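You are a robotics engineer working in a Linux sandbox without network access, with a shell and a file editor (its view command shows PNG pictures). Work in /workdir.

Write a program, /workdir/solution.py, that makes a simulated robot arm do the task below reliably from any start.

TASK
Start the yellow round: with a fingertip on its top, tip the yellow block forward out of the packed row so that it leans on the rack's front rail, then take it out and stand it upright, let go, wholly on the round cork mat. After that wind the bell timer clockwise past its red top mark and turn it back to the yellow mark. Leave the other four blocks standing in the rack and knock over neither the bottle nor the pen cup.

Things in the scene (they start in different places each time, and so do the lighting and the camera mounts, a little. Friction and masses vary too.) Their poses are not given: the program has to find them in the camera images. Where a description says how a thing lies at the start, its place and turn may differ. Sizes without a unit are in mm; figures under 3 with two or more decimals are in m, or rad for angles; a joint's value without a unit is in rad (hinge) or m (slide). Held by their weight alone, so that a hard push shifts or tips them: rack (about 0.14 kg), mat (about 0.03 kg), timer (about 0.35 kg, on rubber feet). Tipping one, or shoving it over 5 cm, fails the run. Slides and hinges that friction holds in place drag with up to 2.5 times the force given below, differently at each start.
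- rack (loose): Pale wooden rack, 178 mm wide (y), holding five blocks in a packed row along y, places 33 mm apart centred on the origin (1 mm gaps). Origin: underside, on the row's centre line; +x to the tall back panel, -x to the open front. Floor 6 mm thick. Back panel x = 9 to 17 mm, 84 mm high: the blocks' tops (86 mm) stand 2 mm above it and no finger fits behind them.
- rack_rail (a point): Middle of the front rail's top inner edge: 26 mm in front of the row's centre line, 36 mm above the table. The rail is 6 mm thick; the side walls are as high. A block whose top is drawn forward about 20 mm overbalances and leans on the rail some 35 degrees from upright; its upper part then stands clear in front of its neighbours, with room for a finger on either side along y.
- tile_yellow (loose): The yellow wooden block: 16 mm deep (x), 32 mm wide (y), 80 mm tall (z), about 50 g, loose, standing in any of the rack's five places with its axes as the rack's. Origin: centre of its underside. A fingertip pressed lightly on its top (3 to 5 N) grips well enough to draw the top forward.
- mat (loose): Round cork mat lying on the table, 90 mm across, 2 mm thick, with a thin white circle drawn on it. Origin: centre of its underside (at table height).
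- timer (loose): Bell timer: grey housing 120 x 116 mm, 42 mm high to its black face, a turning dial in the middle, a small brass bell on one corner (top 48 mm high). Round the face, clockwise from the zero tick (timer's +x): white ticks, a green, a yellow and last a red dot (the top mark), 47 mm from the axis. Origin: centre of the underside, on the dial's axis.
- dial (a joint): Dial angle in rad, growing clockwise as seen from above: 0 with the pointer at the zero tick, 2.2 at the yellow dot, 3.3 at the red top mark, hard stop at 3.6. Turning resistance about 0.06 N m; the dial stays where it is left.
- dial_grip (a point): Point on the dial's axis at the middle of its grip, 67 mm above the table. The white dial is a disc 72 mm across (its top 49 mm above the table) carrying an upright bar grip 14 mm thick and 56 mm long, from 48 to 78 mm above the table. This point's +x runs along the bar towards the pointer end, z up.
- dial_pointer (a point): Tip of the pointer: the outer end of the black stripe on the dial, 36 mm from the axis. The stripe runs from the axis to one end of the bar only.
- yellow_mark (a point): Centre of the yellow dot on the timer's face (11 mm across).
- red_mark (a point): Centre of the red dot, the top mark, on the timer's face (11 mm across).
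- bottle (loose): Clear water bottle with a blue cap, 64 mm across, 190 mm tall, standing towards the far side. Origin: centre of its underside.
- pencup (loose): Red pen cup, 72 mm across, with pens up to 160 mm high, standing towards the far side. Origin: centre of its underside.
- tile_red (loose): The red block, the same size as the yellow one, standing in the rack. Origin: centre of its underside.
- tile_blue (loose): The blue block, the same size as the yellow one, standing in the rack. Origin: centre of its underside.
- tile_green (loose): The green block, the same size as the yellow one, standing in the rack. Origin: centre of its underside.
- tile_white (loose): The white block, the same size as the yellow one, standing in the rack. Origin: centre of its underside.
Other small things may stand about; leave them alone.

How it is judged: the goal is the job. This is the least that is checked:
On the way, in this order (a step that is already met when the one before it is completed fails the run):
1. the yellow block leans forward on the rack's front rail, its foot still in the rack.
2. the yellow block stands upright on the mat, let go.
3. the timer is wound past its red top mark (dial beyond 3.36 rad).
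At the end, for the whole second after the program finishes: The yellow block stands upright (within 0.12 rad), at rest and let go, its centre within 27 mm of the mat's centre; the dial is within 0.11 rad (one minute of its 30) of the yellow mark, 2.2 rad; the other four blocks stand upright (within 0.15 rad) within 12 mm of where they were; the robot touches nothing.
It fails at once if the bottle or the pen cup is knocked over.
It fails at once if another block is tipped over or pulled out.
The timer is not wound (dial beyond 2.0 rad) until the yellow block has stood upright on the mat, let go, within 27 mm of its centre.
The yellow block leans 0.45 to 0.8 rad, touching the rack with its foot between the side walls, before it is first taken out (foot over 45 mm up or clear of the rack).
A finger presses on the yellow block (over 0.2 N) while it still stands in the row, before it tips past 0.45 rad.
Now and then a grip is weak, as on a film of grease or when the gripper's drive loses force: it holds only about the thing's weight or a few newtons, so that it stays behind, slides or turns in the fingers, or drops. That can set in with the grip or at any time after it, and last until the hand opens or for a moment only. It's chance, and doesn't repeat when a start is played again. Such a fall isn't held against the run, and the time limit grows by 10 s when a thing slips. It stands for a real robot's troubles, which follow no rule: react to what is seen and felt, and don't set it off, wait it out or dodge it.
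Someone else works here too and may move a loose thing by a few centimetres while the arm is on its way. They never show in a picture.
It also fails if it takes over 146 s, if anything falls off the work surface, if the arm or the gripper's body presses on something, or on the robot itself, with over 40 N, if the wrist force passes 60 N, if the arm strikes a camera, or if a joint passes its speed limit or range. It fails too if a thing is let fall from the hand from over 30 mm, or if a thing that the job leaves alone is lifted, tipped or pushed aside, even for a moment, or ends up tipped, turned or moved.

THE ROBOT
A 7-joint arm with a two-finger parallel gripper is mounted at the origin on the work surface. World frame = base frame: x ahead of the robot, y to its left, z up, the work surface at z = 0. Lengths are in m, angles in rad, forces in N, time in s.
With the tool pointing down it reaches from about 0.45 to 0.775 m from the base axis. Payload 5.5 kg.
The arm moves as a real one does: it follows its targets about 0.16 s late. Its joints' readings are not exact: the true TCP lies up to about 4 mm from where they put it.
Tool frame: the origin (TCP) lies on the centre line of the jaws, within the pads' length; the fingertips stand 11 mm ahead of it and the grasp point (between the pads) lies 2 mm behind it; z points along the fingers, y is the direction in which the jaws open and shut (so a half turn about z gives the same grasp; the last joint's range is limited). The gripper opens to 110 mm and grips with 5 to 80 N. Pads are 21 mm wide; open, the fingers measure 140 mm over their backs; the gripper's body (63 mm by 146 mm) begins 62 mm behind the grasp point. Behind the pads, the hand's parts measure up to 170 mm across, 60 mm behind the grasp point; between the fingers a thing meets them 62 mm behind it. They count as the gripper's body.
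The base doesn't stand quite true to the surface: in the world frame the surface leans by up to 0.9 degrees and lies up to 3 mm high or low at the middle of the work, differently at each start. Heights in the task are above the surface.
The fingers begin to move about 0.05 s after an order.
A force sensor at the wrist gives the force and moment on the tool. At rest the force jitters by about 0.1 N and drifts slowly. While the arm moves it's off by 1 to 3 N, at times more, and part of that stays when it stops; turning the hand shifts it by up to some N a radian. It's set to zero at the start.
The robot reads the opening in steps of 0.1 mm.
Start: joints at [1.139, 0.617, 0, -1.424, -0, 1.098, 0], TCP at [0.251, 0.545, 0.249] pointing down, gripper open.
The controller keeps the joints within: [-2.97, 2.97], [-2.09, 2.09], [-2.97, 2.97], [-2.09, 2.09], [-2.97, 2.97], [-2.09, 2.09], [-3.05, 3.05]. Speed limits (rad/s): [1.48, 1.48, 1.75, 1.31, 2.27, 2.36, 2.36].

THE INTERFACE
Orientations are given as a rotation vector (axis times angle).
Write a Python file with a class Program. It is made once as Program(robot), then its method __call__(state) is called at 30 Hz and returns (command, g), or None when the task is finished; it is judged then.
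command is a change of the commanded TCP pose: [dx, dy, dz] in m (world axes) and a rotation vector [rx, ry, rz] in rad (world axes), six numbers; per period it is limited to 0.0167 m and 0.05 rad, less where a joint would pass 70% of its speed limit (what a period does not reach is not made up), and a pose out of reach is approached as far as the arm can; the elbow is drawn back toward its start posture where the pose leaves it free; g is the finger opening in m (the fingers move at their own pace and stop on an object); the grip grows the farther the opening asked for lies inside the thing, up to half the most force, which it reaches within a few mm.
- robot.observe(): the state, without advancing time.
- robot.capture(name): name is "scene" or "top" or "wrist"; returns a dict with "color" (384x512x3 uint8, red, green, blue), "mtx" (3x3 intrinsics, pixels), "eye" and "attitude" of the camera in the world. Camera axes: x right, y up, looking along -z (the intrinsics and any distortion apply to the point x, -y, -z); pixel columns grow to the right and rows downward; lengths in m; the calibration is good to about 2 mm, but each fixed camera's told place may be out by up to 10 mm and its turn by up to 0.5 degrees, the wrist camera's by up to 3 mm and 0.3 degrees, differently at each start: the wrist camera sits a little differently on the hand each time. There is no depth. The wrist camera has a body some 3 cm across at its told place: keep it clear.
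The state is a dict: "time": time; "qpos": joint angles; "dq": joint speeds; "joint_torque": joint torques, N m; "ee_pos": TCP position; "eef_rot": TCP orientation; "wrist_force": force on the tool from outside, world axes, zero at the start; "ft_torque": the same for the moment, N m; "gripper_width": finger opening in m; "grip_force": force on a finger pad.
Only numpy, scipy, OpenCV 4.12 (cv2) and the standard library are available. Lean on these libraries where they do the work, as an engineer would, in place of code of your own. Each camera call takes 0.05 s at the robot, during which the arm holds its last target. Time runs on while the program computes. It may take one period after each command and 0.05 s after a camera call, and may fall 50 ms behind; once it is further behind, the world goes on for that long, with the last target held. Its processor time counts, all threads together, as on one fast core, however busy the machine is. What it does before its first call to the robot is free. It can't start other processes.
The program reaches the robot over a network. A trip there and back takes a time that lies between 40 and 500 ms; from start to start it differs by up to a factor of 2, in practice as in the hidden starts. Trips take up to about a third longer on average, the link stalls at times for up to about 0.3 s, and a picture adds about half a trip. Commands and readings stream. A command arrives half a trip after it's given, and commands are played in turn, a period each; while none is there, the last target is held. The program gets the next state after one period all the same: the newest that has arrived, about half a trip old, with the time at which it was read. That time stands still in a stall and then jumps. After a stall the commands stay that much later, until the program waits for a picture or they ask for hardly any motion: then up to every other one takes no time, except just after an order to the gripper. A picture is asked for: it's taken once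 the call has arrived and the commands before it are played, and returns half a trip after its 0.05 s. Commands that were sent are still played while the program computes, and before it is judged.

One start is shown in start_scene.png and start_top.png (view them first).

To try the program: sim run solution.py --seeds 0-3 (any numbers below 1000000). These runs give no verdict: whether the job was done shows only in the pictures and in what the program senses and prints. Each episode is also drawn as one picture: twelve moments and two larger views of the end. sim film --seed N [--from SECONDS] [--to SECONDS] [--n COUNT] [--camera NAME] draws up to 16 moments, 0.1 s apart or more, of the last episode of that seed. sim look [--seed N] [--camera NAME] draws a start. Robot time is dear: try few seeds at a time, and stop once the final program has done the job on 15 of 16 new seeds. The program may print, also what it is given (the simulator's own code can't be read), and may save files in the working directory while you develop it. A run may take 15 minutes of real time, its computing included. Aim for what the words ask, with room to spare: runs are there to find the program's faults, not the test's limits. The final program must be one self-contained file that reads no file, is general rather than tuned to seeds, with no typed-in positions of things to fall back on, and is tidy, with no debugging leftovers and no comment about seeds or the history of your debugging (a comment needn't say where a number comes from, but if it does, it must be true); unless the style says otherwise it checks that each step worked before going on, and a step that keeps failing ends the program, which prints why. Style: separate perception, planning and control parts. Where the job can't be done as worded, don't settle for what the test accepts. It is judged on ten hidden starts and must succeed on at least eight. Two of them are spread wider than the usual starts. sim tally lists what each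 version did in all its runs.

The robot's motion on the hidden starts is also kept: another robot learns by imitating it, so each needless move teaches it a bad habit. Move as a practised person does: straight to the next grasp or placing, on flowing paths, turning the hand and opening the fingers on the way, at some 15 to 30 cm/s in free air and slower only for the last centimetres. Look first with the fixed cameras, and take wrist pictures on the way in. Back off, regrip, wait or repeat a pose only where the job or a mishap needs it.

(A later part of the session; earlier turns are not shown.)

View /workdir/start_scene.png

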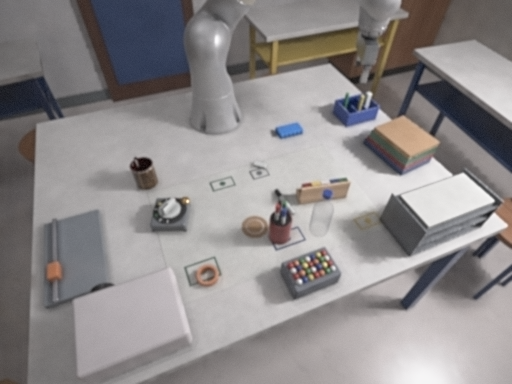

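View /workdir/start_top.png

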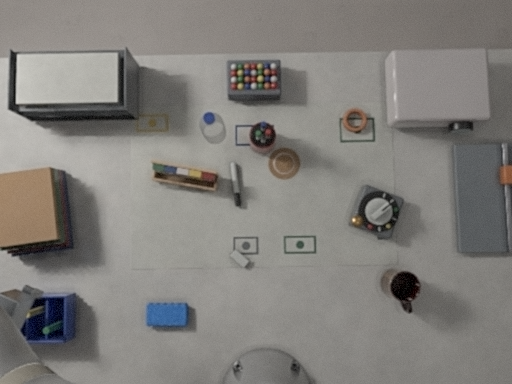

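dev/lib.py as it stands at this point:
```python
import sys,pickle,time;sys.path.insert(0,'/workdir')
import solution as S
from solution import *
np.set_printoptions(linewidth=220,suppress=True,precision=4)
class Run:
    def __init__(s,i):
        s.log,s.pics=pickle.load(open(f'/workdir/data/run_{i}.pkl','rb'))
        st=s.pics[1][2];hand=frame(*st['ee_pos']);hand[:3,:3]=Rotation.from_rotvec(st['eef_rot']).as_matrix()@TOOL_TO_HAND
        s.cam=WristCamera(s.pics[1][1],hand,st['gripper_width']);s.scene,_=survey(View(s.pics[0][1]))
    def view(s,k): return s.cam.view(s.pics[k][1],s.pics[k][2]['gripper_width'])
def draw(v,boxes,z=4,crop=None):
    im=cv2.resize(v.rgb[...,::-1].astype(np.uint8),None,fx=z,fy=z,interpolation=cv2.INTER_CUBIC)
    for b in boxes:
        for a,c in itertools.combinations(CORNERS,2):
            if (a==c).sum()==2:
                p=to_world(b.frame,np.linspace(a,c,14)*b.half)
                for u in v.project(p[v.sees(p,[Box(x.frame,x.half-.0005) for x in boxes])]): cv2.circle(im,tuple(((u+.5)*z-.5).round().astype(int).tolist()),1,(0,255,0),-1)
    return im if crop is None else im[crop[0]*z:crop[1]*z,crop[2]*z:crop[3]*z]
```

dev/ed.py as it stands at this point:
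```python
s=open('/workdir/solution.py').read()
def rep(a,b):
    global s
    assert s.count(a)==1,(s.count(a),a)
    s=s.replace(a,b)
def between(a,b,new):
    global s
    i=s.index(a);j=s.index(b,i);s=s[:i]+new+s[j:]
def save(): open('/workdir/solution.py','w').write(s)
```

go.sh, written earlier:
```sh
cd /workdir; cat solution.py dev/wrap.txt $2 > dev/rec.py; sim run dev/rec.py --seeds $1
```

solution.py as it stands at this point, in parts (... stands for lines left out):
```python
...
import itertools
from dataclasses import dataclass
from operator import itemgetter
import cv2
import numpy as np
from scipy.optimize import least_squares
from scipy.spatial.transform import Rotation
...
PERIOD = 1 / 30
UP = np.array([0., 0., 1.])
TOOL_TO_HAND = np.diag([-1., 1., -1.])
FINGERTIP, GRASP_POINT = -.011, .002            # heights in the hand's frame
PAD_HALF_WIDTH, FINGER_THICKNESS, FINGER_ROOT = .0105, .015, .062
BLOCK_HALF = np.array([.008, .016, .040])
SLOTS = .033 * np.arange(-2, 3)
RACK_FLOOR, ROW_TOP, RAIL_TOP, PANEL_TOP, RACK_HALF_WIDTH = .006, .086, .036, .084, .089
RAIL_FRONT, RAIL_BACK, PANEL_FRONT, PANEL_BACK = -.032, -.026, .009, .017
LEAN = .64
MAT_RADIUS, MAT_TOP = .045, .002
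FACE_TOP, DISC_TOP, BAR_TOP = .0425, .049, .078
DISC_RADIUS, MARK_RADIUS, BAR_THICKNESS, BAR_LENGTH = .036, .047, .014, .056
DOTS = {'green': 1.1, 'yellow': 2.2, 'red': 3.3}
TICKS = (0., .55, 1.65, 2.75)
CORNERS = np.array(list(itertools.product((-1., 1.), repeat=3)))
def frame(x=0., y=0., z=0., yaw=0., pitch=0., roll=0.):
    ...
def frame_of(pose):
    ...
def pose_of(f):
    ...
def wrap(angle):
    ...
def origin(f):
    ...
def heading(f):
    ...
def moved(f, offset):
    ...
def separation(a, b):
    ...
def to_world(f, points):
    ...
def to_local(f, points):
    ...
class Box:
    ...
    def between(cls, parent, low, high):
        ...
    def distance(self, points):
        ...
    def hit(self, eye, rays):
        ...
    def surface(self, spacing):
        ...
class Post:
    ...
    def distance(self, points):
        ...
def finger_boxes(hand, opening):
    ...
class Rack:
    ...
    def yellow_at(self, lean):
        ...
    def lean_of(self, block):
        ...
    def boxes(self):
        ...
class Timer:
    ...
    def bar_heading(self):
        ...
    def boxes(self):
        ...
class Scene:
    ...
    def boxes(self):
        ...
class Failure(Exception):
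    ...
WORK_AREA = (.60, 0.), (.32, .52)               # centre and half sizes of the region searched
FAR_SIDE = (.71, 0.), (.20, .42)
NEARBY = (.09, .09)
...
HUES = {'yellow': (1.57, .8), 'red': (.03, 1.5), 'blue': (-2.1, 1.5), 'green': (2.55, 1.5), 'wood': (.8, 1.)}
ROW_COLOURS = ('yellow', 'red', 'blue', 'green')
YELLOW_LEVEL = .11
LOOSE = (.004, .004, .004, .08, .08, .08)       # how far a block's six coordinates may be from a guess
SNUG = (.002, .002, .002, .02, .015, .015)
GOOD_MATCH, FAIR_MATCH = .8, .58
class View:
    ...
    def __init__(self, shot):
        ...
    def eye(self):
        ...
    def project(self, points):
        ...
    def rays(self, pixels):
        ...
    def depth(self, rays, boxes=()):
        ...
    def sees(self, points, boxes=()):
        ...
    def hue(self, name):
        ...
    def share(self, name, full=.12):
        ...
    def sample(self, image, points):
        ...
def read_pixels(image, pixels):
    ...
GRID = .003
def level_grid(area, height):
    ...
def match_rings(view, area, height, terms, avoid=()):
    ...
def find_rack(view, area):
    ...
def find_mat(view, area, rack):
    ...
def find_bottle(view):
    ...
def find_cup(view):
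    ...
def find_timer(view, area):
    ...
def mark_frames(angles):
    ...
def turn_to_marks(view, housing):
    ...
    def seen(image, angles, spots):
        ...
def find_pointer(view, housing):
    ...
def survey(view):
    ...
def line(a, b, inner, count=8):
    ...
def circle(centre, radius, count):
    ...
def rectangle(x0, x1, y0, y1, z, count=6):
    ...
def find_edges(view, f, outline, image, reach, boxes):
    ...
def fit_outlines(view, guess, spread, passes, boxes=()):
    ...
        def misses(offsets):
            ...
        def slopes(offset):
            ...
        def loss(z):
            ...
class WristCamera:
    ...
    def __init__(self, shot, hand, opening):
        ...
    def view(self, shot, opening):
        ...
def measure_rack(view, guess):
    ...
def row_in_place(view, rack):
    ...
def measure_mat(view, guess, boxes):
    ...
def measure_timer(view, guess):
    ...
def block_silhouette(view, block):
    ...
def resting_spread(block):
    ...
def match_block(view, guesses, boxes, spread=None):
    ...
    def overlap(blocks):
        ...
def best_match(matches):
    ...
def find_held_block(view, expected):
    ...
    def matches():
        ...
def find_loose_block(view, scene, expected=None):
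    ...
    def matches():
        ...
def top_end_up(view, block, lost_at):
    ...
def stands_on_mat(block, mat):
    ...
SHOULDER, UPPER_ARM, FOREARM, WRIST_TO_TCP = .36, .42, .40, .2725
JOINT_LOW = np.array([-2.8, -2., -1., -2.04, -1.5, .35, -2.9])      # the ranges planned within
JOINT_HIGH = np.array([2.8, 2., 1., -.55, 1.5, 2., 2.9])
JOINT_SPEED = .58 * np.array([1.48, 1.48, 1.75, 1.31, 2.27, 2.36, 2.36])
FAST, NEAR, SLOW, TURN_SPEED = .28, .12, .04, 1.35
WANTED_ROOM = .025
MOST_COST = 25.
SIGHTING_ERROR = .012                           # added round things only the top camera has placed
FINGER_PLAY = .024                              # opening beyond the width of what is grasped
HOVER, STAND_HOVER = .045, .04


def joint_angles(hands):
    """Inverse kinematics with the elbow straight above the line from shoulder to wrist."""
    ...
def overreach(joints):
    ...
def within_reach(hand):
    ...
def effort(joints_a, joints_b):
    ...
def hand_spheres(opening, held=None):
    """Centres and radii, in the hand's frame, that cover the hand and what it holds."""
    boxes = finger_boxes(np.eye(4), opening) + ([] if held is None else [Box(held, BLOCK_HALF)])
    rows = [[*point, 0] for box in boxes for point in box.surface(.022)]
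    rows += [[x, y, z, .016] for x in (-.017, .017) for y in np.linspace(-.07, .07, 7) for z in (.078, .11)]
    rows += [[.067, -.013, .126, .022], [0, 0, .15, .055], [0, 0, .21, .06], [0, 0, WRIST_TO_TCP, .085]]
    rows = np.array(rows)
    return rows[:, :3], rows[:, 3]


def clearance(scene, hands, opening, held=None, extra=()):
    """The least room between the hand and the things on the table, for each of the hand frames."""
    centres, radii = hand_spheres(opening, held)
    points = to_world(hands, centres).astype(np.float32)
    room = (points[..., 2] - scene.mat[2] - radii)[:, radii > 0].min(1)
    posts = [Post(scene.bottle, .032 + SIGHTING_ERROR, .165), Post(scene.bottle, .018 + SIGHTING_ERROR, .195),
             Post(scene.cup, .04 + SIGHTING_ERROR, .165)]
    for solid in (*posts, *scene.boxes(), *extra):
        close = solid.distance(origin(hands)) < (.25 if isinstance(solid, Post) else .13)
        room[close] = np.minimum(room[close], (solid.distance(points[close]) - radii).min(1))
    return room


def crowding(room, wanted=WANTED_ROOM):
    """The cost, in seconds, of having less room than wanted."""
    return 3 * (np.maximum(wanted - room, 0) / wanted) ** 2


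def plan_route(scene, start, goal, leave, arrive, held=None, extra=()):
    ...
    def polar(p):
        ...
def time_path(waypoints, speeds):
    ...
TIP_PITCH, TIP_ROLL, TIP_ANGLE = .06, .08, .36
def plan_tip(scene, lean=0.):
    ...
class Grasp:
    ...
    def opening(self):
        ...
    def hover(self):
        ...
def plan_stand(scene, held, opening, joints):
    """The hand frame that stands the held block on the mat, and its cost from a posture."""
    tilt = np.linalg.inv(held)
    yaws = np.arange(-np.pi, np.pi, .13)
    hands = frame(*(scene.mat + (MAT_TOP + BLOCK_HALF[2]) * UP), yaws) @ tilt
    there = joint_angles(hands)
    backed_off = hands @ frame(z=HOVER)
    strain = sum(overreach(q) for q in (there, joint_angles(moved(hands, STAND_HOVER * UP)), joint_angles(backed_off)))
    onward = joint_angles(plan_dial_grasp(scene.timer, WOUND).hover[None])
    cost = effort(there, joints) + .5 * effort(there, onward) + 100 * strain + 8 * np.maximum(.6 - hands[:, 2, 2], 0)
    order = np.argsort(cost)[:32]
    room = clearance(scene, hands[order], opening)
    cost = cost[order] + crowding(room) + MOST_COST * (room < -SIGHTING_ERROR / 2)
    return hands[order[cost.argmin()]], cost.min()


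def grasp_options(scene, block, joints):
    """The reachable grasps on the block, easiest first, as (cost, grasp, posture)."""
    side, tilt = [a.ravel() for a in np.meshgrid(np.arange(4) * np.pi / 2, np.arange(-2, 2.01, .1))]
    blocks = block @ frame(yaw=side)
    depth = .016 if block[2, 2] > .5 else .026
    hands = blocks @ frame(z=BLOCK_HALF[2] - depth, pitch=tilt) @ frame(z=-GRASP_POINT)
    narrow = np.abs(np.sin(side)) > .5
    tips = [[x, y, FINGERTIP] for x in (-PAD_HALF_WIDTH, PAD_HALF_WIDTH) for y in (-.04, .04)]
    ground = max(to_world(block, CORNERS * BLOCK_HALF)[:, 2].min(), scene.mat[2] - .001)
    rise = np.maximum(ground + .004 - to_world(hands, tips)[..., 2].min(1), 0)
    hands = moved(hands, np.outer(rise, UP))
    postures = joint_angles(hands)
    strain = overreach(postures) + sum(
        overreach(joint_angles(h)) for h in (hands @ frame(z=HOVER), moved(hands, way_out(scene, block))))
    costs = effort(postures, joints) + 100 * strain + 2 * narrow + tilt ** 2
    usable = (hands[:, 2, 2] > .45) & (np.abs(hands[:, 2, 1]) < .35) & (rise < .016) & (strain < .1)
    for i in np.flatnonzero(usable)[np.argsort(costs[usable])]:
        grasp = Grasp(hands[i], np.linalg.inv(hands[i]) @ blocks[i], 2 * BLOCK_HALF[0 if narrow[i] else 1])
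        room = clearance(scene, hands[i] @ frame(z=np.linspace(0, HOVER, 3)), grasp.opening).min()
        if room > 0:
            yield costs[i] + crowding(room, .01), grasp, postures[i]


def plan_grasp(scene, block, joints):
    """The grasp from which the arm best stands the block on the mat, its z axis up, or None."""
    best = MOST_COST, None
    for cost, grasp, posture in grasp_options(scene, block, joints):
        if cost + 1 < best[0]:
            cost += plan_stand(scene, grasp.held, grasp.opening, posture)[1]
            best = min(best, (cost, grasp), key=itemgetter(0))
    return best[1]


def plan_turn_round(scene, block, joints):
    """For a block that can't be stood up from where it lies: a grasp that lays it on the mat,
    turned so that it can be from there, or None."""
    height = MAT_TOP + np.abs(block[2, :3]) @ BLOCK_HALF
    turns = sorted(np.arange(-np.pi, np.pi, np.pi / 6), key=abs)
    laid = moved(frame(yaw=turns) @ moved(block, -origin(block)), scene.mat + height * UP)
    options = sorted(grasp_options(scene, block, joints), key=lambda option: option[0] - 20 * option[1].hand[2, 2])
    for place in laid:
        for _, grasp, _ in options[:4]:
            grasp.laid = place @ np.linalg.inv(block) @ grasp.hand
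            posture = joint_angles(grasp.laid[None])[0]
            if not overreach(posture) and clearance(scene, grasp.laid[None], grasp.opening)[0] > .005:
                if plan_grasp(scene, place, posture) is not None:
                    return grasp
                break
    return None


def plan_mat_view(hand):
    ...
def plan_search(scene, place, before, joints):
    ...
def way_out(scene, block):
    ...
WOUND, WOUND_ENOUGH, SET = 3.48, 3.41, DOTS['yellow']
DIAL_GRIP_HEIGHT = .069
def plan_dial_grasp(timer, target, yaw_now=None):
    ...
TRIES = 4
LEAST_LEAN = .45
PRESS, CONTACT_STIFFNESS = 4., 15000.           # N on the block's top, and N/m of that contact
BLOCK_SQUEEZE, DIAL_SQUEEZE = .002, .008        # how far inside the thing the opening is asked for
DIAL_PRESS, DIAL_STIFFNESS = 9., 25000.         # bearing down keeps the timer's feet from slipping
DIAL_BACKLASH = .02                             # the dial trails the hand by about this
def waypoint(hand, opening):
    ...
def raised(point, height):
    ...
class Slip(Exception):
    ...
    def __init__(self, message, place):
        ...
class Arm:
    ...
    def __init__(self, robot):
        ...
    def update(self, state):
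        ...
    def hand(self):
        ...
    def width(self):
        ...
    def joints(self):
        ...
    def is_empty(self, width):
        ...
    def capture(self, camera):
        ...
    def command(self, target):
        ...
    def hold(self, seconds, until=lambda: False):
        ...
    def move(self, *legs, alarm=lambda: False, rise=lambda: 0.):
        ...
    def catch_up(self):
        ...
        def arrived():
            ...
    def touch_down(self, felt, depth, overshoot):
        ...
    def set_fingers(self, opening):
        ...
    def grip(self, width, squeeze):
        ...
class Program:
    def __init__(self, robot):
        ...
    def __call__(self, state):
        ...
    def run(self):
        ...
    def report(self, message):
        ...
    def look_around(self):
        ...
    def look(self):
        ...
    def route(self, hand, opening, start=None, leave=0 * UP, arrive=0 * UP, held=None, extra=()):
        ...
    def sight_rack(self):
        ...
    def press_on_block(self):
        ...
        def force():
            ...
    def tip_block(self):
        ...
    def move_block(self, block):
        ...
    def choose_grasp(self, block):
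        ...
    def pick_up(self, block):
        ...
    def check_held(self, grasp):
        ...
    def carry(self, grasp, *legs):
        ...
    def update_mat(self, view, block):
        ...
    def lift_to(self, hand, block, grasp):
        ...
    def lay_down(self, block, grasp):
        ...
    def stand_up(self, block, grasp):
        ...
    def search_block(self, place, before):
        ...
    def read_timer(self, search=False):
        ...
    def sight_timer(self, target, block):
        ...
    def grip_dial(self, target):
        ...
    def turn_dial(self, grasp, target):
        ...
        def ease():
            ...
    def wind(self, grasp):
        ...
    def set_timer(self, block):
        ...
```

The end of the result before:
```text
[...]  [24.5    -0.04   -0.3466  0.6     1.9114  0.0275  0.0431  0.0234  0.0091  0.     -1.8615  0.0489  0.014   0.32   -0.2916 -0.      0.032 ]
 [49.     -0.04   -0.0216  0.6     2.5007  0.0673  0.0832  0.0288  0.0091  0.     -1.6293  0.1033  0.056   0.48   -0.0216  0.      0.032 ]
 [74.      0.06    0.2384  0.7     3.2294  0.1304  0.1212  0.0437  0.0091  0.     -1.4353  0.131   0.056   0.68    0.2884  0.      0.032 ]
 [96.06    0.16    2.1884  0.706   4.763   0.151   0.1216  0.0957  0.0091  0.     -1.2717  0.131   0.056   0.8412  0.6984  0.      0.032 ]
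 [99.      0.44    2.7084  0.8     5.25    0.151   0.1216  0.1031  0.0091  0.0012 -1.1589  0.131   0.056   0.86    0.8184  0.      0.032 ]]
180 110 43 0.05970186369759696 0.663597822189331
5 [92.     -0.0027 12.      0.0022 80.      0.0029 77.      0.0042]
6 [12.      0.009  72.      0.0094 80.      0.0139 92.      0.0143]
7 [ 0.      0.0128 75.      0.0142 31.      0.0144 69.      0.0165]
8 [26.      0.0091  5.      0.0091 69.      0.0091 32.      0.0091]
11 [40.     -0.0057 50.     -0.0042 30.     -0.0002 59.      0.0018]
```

```bash
cd /workdir/dev; cat > t10.py <<'E'
from lib import *
scs=pickle.load(open('/workdir/data/scenes.pkl','rb'));sc=scs[74]
print(pose_of(sc.rack.frame),sc.rack.slots,sc.mat,sc.bottle,sc.cup,origin(sc.timer.frame))
b=sc.rack.yellow_at(LEAN);j=joint_angles(plan_tip(sc)[None])[0];print(j)
for c,g,p in grasp_options(sc,b,j): print(round(c,2),pose_of(g.hand),g.width,plan_stand(sc,g.held,g.opening,p)[1])
ims=[]
for i in (11,10,12,9):
    r=Run(i)
    k={11:8,10:2,12:7,9:5}[i];v=r.view(k);im=cv2.resize(v.rgb[...,::-1].astype(np.uint8),None,fx=1.6,fy=1.6)
    for c,prof in((r.scene.bottle,[(0,.032),(.12,.032),(.14,.032),(.165,.018),(.19,.018)]),(r.scene.cup,[(0,.036),(.1,.036),(.16,.036)])):
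        for z,rad in prof:
            for u in v.project(circle(c+z*UP,rad,40)[:,0]): 
                if np.abs(u).max()<2000: cv2.circle(im,tuple((u*1.6).astype(int).tolist()),1,(0,255,0),-1)
    ims.append(im)
cv2.imwrite('/workdir/pics/z.png',np.vstack([np.hstack(ims[:2]),np.hstack(ims[2:])]))
E
python3 t10.py
```

View /workdir/pics/z.png

```text
[0.703 0.113 0.    0.    0.    0.   ] {'yellow': np.float64(-0.066), 'red': np.float64(0.033), 'blue': np.float64(0.066), 'green': np.float64(-0.033)} [ 0.556 -0.049  0.   ] [0.675 0.279 0.   ] [ 0.657 -0.078  0.   ] [ 0.445 -0.298  0.   ]
[ 0.0455  1.0476  0.     -1.0466  0.0925  1.1054  0.004 ]
```

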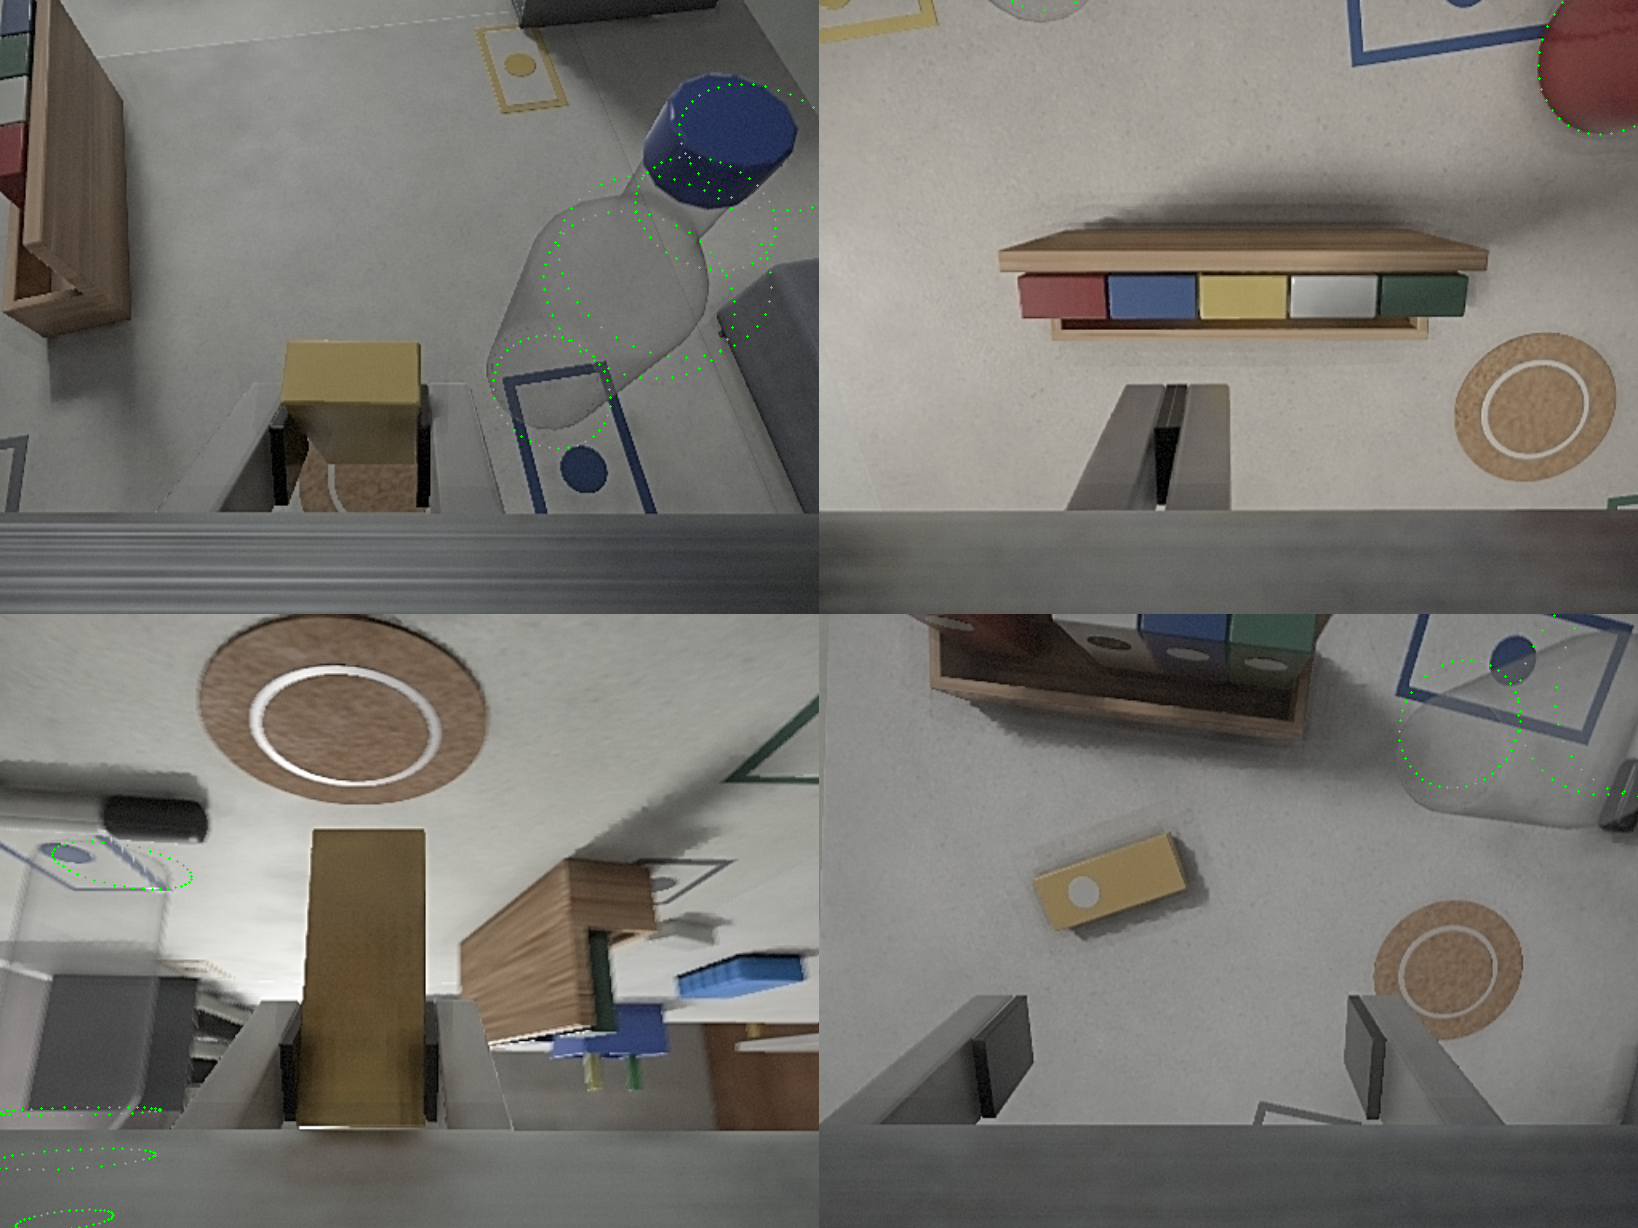

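```bash
cd /workdir/dev; python3 - <<'E'
from ed import *
rep("SIGHTING_ERROR = .012                           # added round things only the top camera has placed","POST_TRUST = .6                                 # the share counted of the room beside bottle and cup")
between("    posts = [Post(","def crowding",'''    posts = [Post(scene.bottle, .032, .145), Post(scene.bottle, .02, .193),
             Post(scene.cup, .036, .11), Post(scene.cup, .033, .163)]
    for solids, reach, trust in ((posts, .28, POST_TRUST), ((*scene.boxes(), *extra), .14, 1)):
        for solid in solids:
            close = solid.distance(origin(hands)) < reach
            room[close] = np.minimum(room[close], trust * (solid.distance(points[close]) - radii).min(1))
    return room


''')
rep('''for each of the hand frames."""
''','''for each of the hand frames.

    Only the top camera has placed the bottle and the cup, so room beside them counts for less."""
''')
rep("MOST_COST * (room < -SIGHTING_ERROR / 2)","MOST_COST * (room < 0)")
rep("""    rows += [[x, y, z, .016] for x in (-.017, .017) for y in np.linspace(-.07, .07, 7) for z in (.078, .11)]
""","""    side = max(.075, opening / 2 + .03) - .016
    rows += [[x, y, z, .016] for x in (-.017, .017) for y in np.linspace(-side, side, 7) for z in (.078, .11)]
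""")
between("    side, tilt = [a.ravel()","    blocks = block @","""    depths = (.016,) if block[2, 2] > .5 else (.026, .042, .06)
    side, tilt, depth = [a.ravel() for a in np.meshgrid(np.arange(4) * np.pi / 2, np.arange(-2, 2.01, .1), depths)]
""")
rep("    depth = .016 if block[2, 2] > .5 else .026\n","")
rep("+ 2 * narrow + tilt ** 2","+ 2 * narrow + tilt ** 2 + 100 * (depth - depths[0])")
rep("""        room = clearance(scene, hands[i] @ frame(z=np.linspace(0, HOVER, 3)), grasp.opening).min()
        if room > 0:
""","""        room = clearance(scene, hands[i] @ frame(z=np.linspace(0, HOVER, 3)), grasp.opening).min()
        if room > 0 and origin(grasp.held)[2] + np.abs(grasp.held[2, :3]) @ BLOCK_HALF < FINGER_ROOT - .01:
""")
rep("""    for cost, grasp, posture in grasp_options(scene, block, joints):
        if cost + 1 < best[0]:
            cost += plan_stand(scene, grasp.held, grasp.opening, posture)[1]
            best = min(best, (cost, grasp), key=itemgetter(0))
""","""    for cost, grasp, posture in grasp_options(scene, block, joints):
        if cost > best[0] + 2:
            break
        if cost + 1 < best[0] and grasp.held[2, 2] > .3:
            cost += plan_stand(scene, grasp.held, grasp.opening, posture)[1]
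            best = min(best, (cost, grasp), key=itemgetter(0))
""")
rep("            if not overreach(posture) and clearance(scene, grasp.laid[None], grasp.opening)[0] > .005:","            if not overreach(posture) and clearance(scene, grasp.laid[None], grasp.opening)[0] > .003:")
rep("options[:4]","options[:12]")
save()
E
python3 t9.py
```

```text
stuck 0 [0.6615 0.1221 0.008 ] 29 0.04
stuck 0 [0.653  0.0893 0.008 ] 22 0.038
stuck 1 [0.5595 0.0494 0.008 ] 0 0.001
stuck 5 [0.6773 0.1959 0.016 ] 0 0.011
stuck 9 [0.6044 0.0853 0.008 ] 0 0.024
stuck 23 [0.6024 0.1123 0.008 ] 0 0.016
stuck 37 [ 0.6028 -0.0378  0.008 ] 0 0.125
stuck 46 [0.5436 0.0074 0.008 ] 0 0.005
stuck 66 [0.5595 0.0438 0.008 ] 0 0.001
stuck 71 [0.5389 0.2891 0.008 ] 0 0.001
stuck 90 [0.4947 0.18   0.008 ] 0 0.004
s gpitch syaw spitch cost ctip cgrasp cstand croute over q4 cdial w dial tyaw roll gw
[[ 0.     -0.34   -2.1016  0.3     1.0425  0.0039  0.0101  0.0084  0.0091  0.     -2.0298  0.0143  0.014   0.06   -0.9616 -0.      0.032 ]
 [ 2.97   -0.143  -1.5855  0.497   1.3189  0.0068  0.013   0.0157  0.0091  0.     -2.0064  0.0178  0.014   0.1188 -0.7234 -0.      0.032 ]
 [24.75   -0.04   -0.2816  0.6     1.9174  0.0258  0.0373  0.0224  0.0091  0.     -1.8575  0.0433  0.014   0.32   -0.2866  0.      0.032 ]
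 [49.5    -0.04   -0.0216  0.6     2.4672  0.0478  0.0607  0.0264  0.0091  0.     -1.6204  0.0764  0.056   0.49   -0.0216  0.      0.032 ]
 [74.25    0.06    0.1084  0.7     3.0271  0.0878  0.1024  0.0383  0.0091  0.     -1.4299  0.115   0.056   0.68    0.2834  0.      0.032 ]
 [96.03    0.16    1.9323  0.8     4.5338  0.1518  0.1212  0.0737  0.0091  0.     -1.2338  0.131   0.056   0.8406  0.6984  0.      0.032 ]
 [99.      0.26    2.7084  0.9     4.8375  0.1518  0.1216  0.0957  0.0091  0.0063 -1.1589  0.131   0.056   0.86    0.8184  0.      0.032 ]]
181 114 56 0.11718042691548665 1.138190507888794
5 [77.      0.0039 12.      0.004  80.      0.0053  3.      0.0069]
6 [80.      0.0101 74.      0.0102 59.      0.012  12.      0.013 ]
7 [78.      0.0084 95.      0.0132 74.      0.0142 75.      0.0158]
8 [26.      0.0091  5.      0.0091 69.      0.0091 32.      0.0091]
11 [40.      0.0143 50.      0.0151 30.      0.0169 59.      0.0178]
```

```bash
cd /workdir/dev; sh go.sh 8,9,10,12 dev/drop.txt
```

```text
seed 8: ran (46.18 s, 1.06 s of it while the program computed)
  peaks (forces smoothed over 0.04 s; joint_speed as a share of its limit): {'wrist_N': 13.1, 'joint_speed': 0.65}
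  printed:
      rack [ 0.4493  0.227  -0.0036  0.1184  0.0078 -0.0126] slot -0.066 height 0.08 grip 3.1
     10.1 s  the yellow block leans 0.65 rad on the rail
      DROP at step 34
      grasp [ 0.421  0.159  0.055  0.121  0.055 -0.012] force 39.9 0.0318
     13.7 s  the yellow block slipped out of the fingers
      lost at [0.4111 0.1408 0.1278] found [0.3847 0.0918 0.0049] z axis [-0.6356 -0.772   0.0003] x axis [-0.0001 -0.0003 -1.    ]
     19.2 s  turning the yellow block round before standing it up
      grasp [ 0.613  0.027  0.018  1.941 -0.57  -0.   ] force 40.0 0.0316
      mat [ 0.6076  0.036  -0.0039] [ 0.6071  0.0342 -0.004 ] held change [-0.0017  0.0004  0.0002 -0.0057 -0.0107  0.0068] place [ 0.6045  0.0466  0.0499  1.7934  1.0107 -0.0126  0.056 ] block [ 0.6071  0.0358  0.0384  1.7847 -0.0098  0.0122]
     33.3 s  the yellow block stands 2 mm from the mat's centre
      timer True [ 0.496  -0.367   0.     -0.3416] 0.18 -> [ 0.4941 -0.3593 -0.0017 -0.3281] 0.117 w 0.08 q7 -1.77
      timer True [ 0.4941 -0.3593 -0.0017 -0.3281] 3.48 -> [ 0.4937 -0.3596 -0.0014 -0.337 ] 3.501 w 0.0557 q7 1.27
     41.5 s  the timer is wound to 3.50 rad
      timer True [ 0.4937 -0.3596 -0.0014 -0.337 ] 2.2 -> [ 0.4943 -0.359  -0.002  -0.3324] 2.209 w 0.08 q7 0.27
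     43.8 s  the dial is at 2.21 rad
     44.5 s  done
    saved run 13 delay 0.64
seed 9: ran (65.88 s, 2.1 s of it while the program computed)
  peaks (forces smoothed over 0.04 s; joint_speed as a share of its limit): {'wrist_N': 15.62, 'joint_speed': 0.64}; upsets: ['mat was moved 22 mm at 15.2 s']
  printed:
      rack [ 0.6659  0.2123 -0.0069  0.1145  0.0146 -0.0068] slot 0.033 height 0.14 grip 2.3
     11.1 s  the yellow block leans 0.64 rad on the rail
      DROP at step 40
      grasp [ 0.627  0.242  0.053  0.12   0.072 -0.016] force 24.4 0.0319
     15.1 s  the yellow block slipped out of the fingers
      lost at [0.5714 0.1569 0.1772] found [ 0.5152  0.1742 -0.0002] z axis [-0.7957  0.6058 -0.0006] x axis [ 0.0002 -0.0007 -1.    ]
     24.9 s  turning the yellow block round before standing it up
     36.3 s  turning the yellow block round before standing it up
      grasp [ 0.531  0.005  0.017 -1.178 -0.67   0.001] force 40.0 0.0316
      mat [ 0.5357 -0.0049 -0.0031] [ 0.5348 -0.0032 -0.004 ] held change [-0.0012  0.0001 -0.0007  0.0019  0.0073  0.0032] place [ 0.5306  0.0083  0.0507  1.9226  0.8927 -0.005   0.056 ] block [ 0.5352 -0.0018  0.0373  1.9243  0.0209  0.0205]
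     52.6 s  the yellow block stands 1 mm from the mat's centre
      timer True [ 0.505  -0.196   0.      0.1984] 0.62 -> [ 0.4946 -0.1993 -0.0019  0.2003] 0.645 w 0.0381 q7 -0.15
      timer True [ 0.4946 -0.1993 -0.0019  0.2003] 3.48 -> [ 0.4943 -0.1996 -0.001   0.1968] 3.497 w 0.0138 q7 2.47
     60.9 s  the timer is wound to 3.50 rad
      timer True [ 0.4943 -0.1996 -0.001   0.1968] 2.2 -> [ 0.4945 -0.199  -0.0004  0.1981] 2.205 w 0.0381 q7 1.54
     63.4 s  the dial is at 2.21 rad
     64.1 s  done
    saved run 15 delay 0.75
seed 10: ran (50.4 s, 1.15 s of it while the program computed)
  peaks (forces smoothed over 0.04 s; joint_speed as a share of its limit): {'wrist_N': 15.27, 'joint_speed': 0.57}
  printed:
      rack [ 0.5927  0.1418 -0.0019 -0.1371  0.0106 -0.0021] slot 0.0 height 0.39 grip 2.6
     10.5 s  the yellow block leans 0.66 rad on the rail
      DROP at step 23
      grasp [ 0.558  0.147  0.058 -0.132 -0.049 -0.003] force 40.0 0.0318
     14.0 s  the yellow block slipped out of the fingers
      lost at [0.5482 0.1464 0.0887] found [0.4816 0.1407 0.0064] z axis [-0.9525  0.3045 -0.    ] x axis [ 0.0002  0.0006 -1.    ]
     19.8 s  turning the yellow block round before standing it up
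      grasp [ 0.489 -0.015  0.019  2.298  0.368 -0.001] force 15.1 0.0319
     31.3 s  the yellow block has yet to be turned upright
      mat [ 0.4867 -0.0114  0.0002] [ 0.4865 -0.0098 -0.0004] held change [ 0.0012  0.0003 -0.0017  0.0095 -0.0108 -0.0084] place [ 0.4892 -0.0207  0.0399  1.7681 -1.1891  0.0224  0.056 ] block [ 0.4867 -0.0102  0.0421  1.8159 -0.0071  0.0025]
     36.7 s  the yellow block stands 0 mm from the mat's centre
      timer True [ 0.499  -0.337   0.      0.2184] 0.56 -> [ 0.5005 -0.3397 -0.003   0.2284] 0.501 w 0.0381 q7 -0.51
      timer True [ 0.5005 -0.3397 -0.003   0.2284] 3.48 -> [ 0.5001 -0.3398 -0.0023  0.2284] 3.497 w 0.0138 q7 2.3
     45.4 s  the timer is wound to 3.50 rad
      timer True [ 0.5001 -0.3398 -0.0023  0.2284] 2.2 -> [ 0.5002 -0.3397 -0.0018  0.2286] 2.203 w 0.0381 q7 1.31
     47.9 s  the dial is at 2.20 rad
     48.6 s  done
    saved run 14 delay 0.74
seed 12: ran (76.63 s, 1.93 s of it while the program computed)
  peaks (forces smoothed over 0.04 s; joint_speed as a share of its limit): {'wrist_N': 12.55, 'joint_speed': 0.54}
  printed:
      rack [ 0.6435  0.2561 -0.003  -0.1257 -0.0038 -0.01  ] slot -0.066 height -0.34 grip 2.3
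     11.9 s  the yellow block leans 0.65 rad on the rail
      DROP at step 34
      grasp [ 0.598  0.196  0.055 -0.134 -0.056 -0.003] force 19.7 0.0319
     16.4 s  the yellow block slipped out of the fingers
      lost at [0.5331 0.1274 0.1115] found [0.4504 0.0807 0.0059] z axis [-0.9252 -0.3796  0.0007] x axis [-0.0003 -0.0011 -1.    ]
     21.9 s  turning the yellow block round before standing it up
      grasp [ 0.452 -0.063  0.02  -2.217  0.972  0.002] force 40.0 0.0316
     36.0 s  the yellow block has yet to be turned upright
     42.1 s  the yellow block isn't standing on the mat
      lost at [ 0.4571 -0.0562  0.0398] found [ 0.4804 -0.1192  0.0067] z axis [ 0.3239 -0.9461  0.0006] x axis [ 0.0001 -0.0006 -1.    ]
      grasp [ 0.485 -0.13   0.02  -1.245  0.575  0.001] force 39.9 0.0316
     58.5 s  the yellow block has yet to be turned upright
      mat [ 0.4569 -0.0568 -0.002 ] [ 0.4573 -0.0561 -0.0011] held change [ 0.0065  0.0001 -0.0008 -0.0067 -0.1691 -0.0109] place [ 0.4628 -0.0699  0.0565  1.9218 -0.8309  0.0178  0.056 ] block [ 0.4559 -0.0561  0.0386  1.9443  0.019  -0.0128]
     63.7 s  the yellow block stands 1 mm from the mat's centre
      timer True [ 0.601  -0.211   0.     -0.2816] 0.26 -> [ 0.5984 -0.217   0.0012 -0.2808] 0.152 w 0.08 q7 -1.45
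      timer True [ 0.5984 -0.217   0.0012 -0.2808] 3.48 -> [ 0.5984 -0.217   0.0015 -0.2955] 3.488 w 0.0557 q7 1.54
     71.7 s  the timer is wound to 3.49 rad
      timer True [ 0.5984 -0.217   0.0015 -0.2955] 2.2 -> [ 0.5989 -0.2166  0.0009 -0.2917] 2.188 w 0.08 q7 0.52
     74.1 s  the dial is at 2.19 rad
     74.8 s  done
    saved run 16 delay 0.76
seed 8 drawn, picture: /workdir/pics/film_20_8.png
seed 9 drawn, picture: /workdir/pics/film_20_9.png
seed 10 drawn, picture: /workdir/pics/film_20_10.png
seed 12 drawn, picture: /workdir/pics/film_20_12.png
4 run
```

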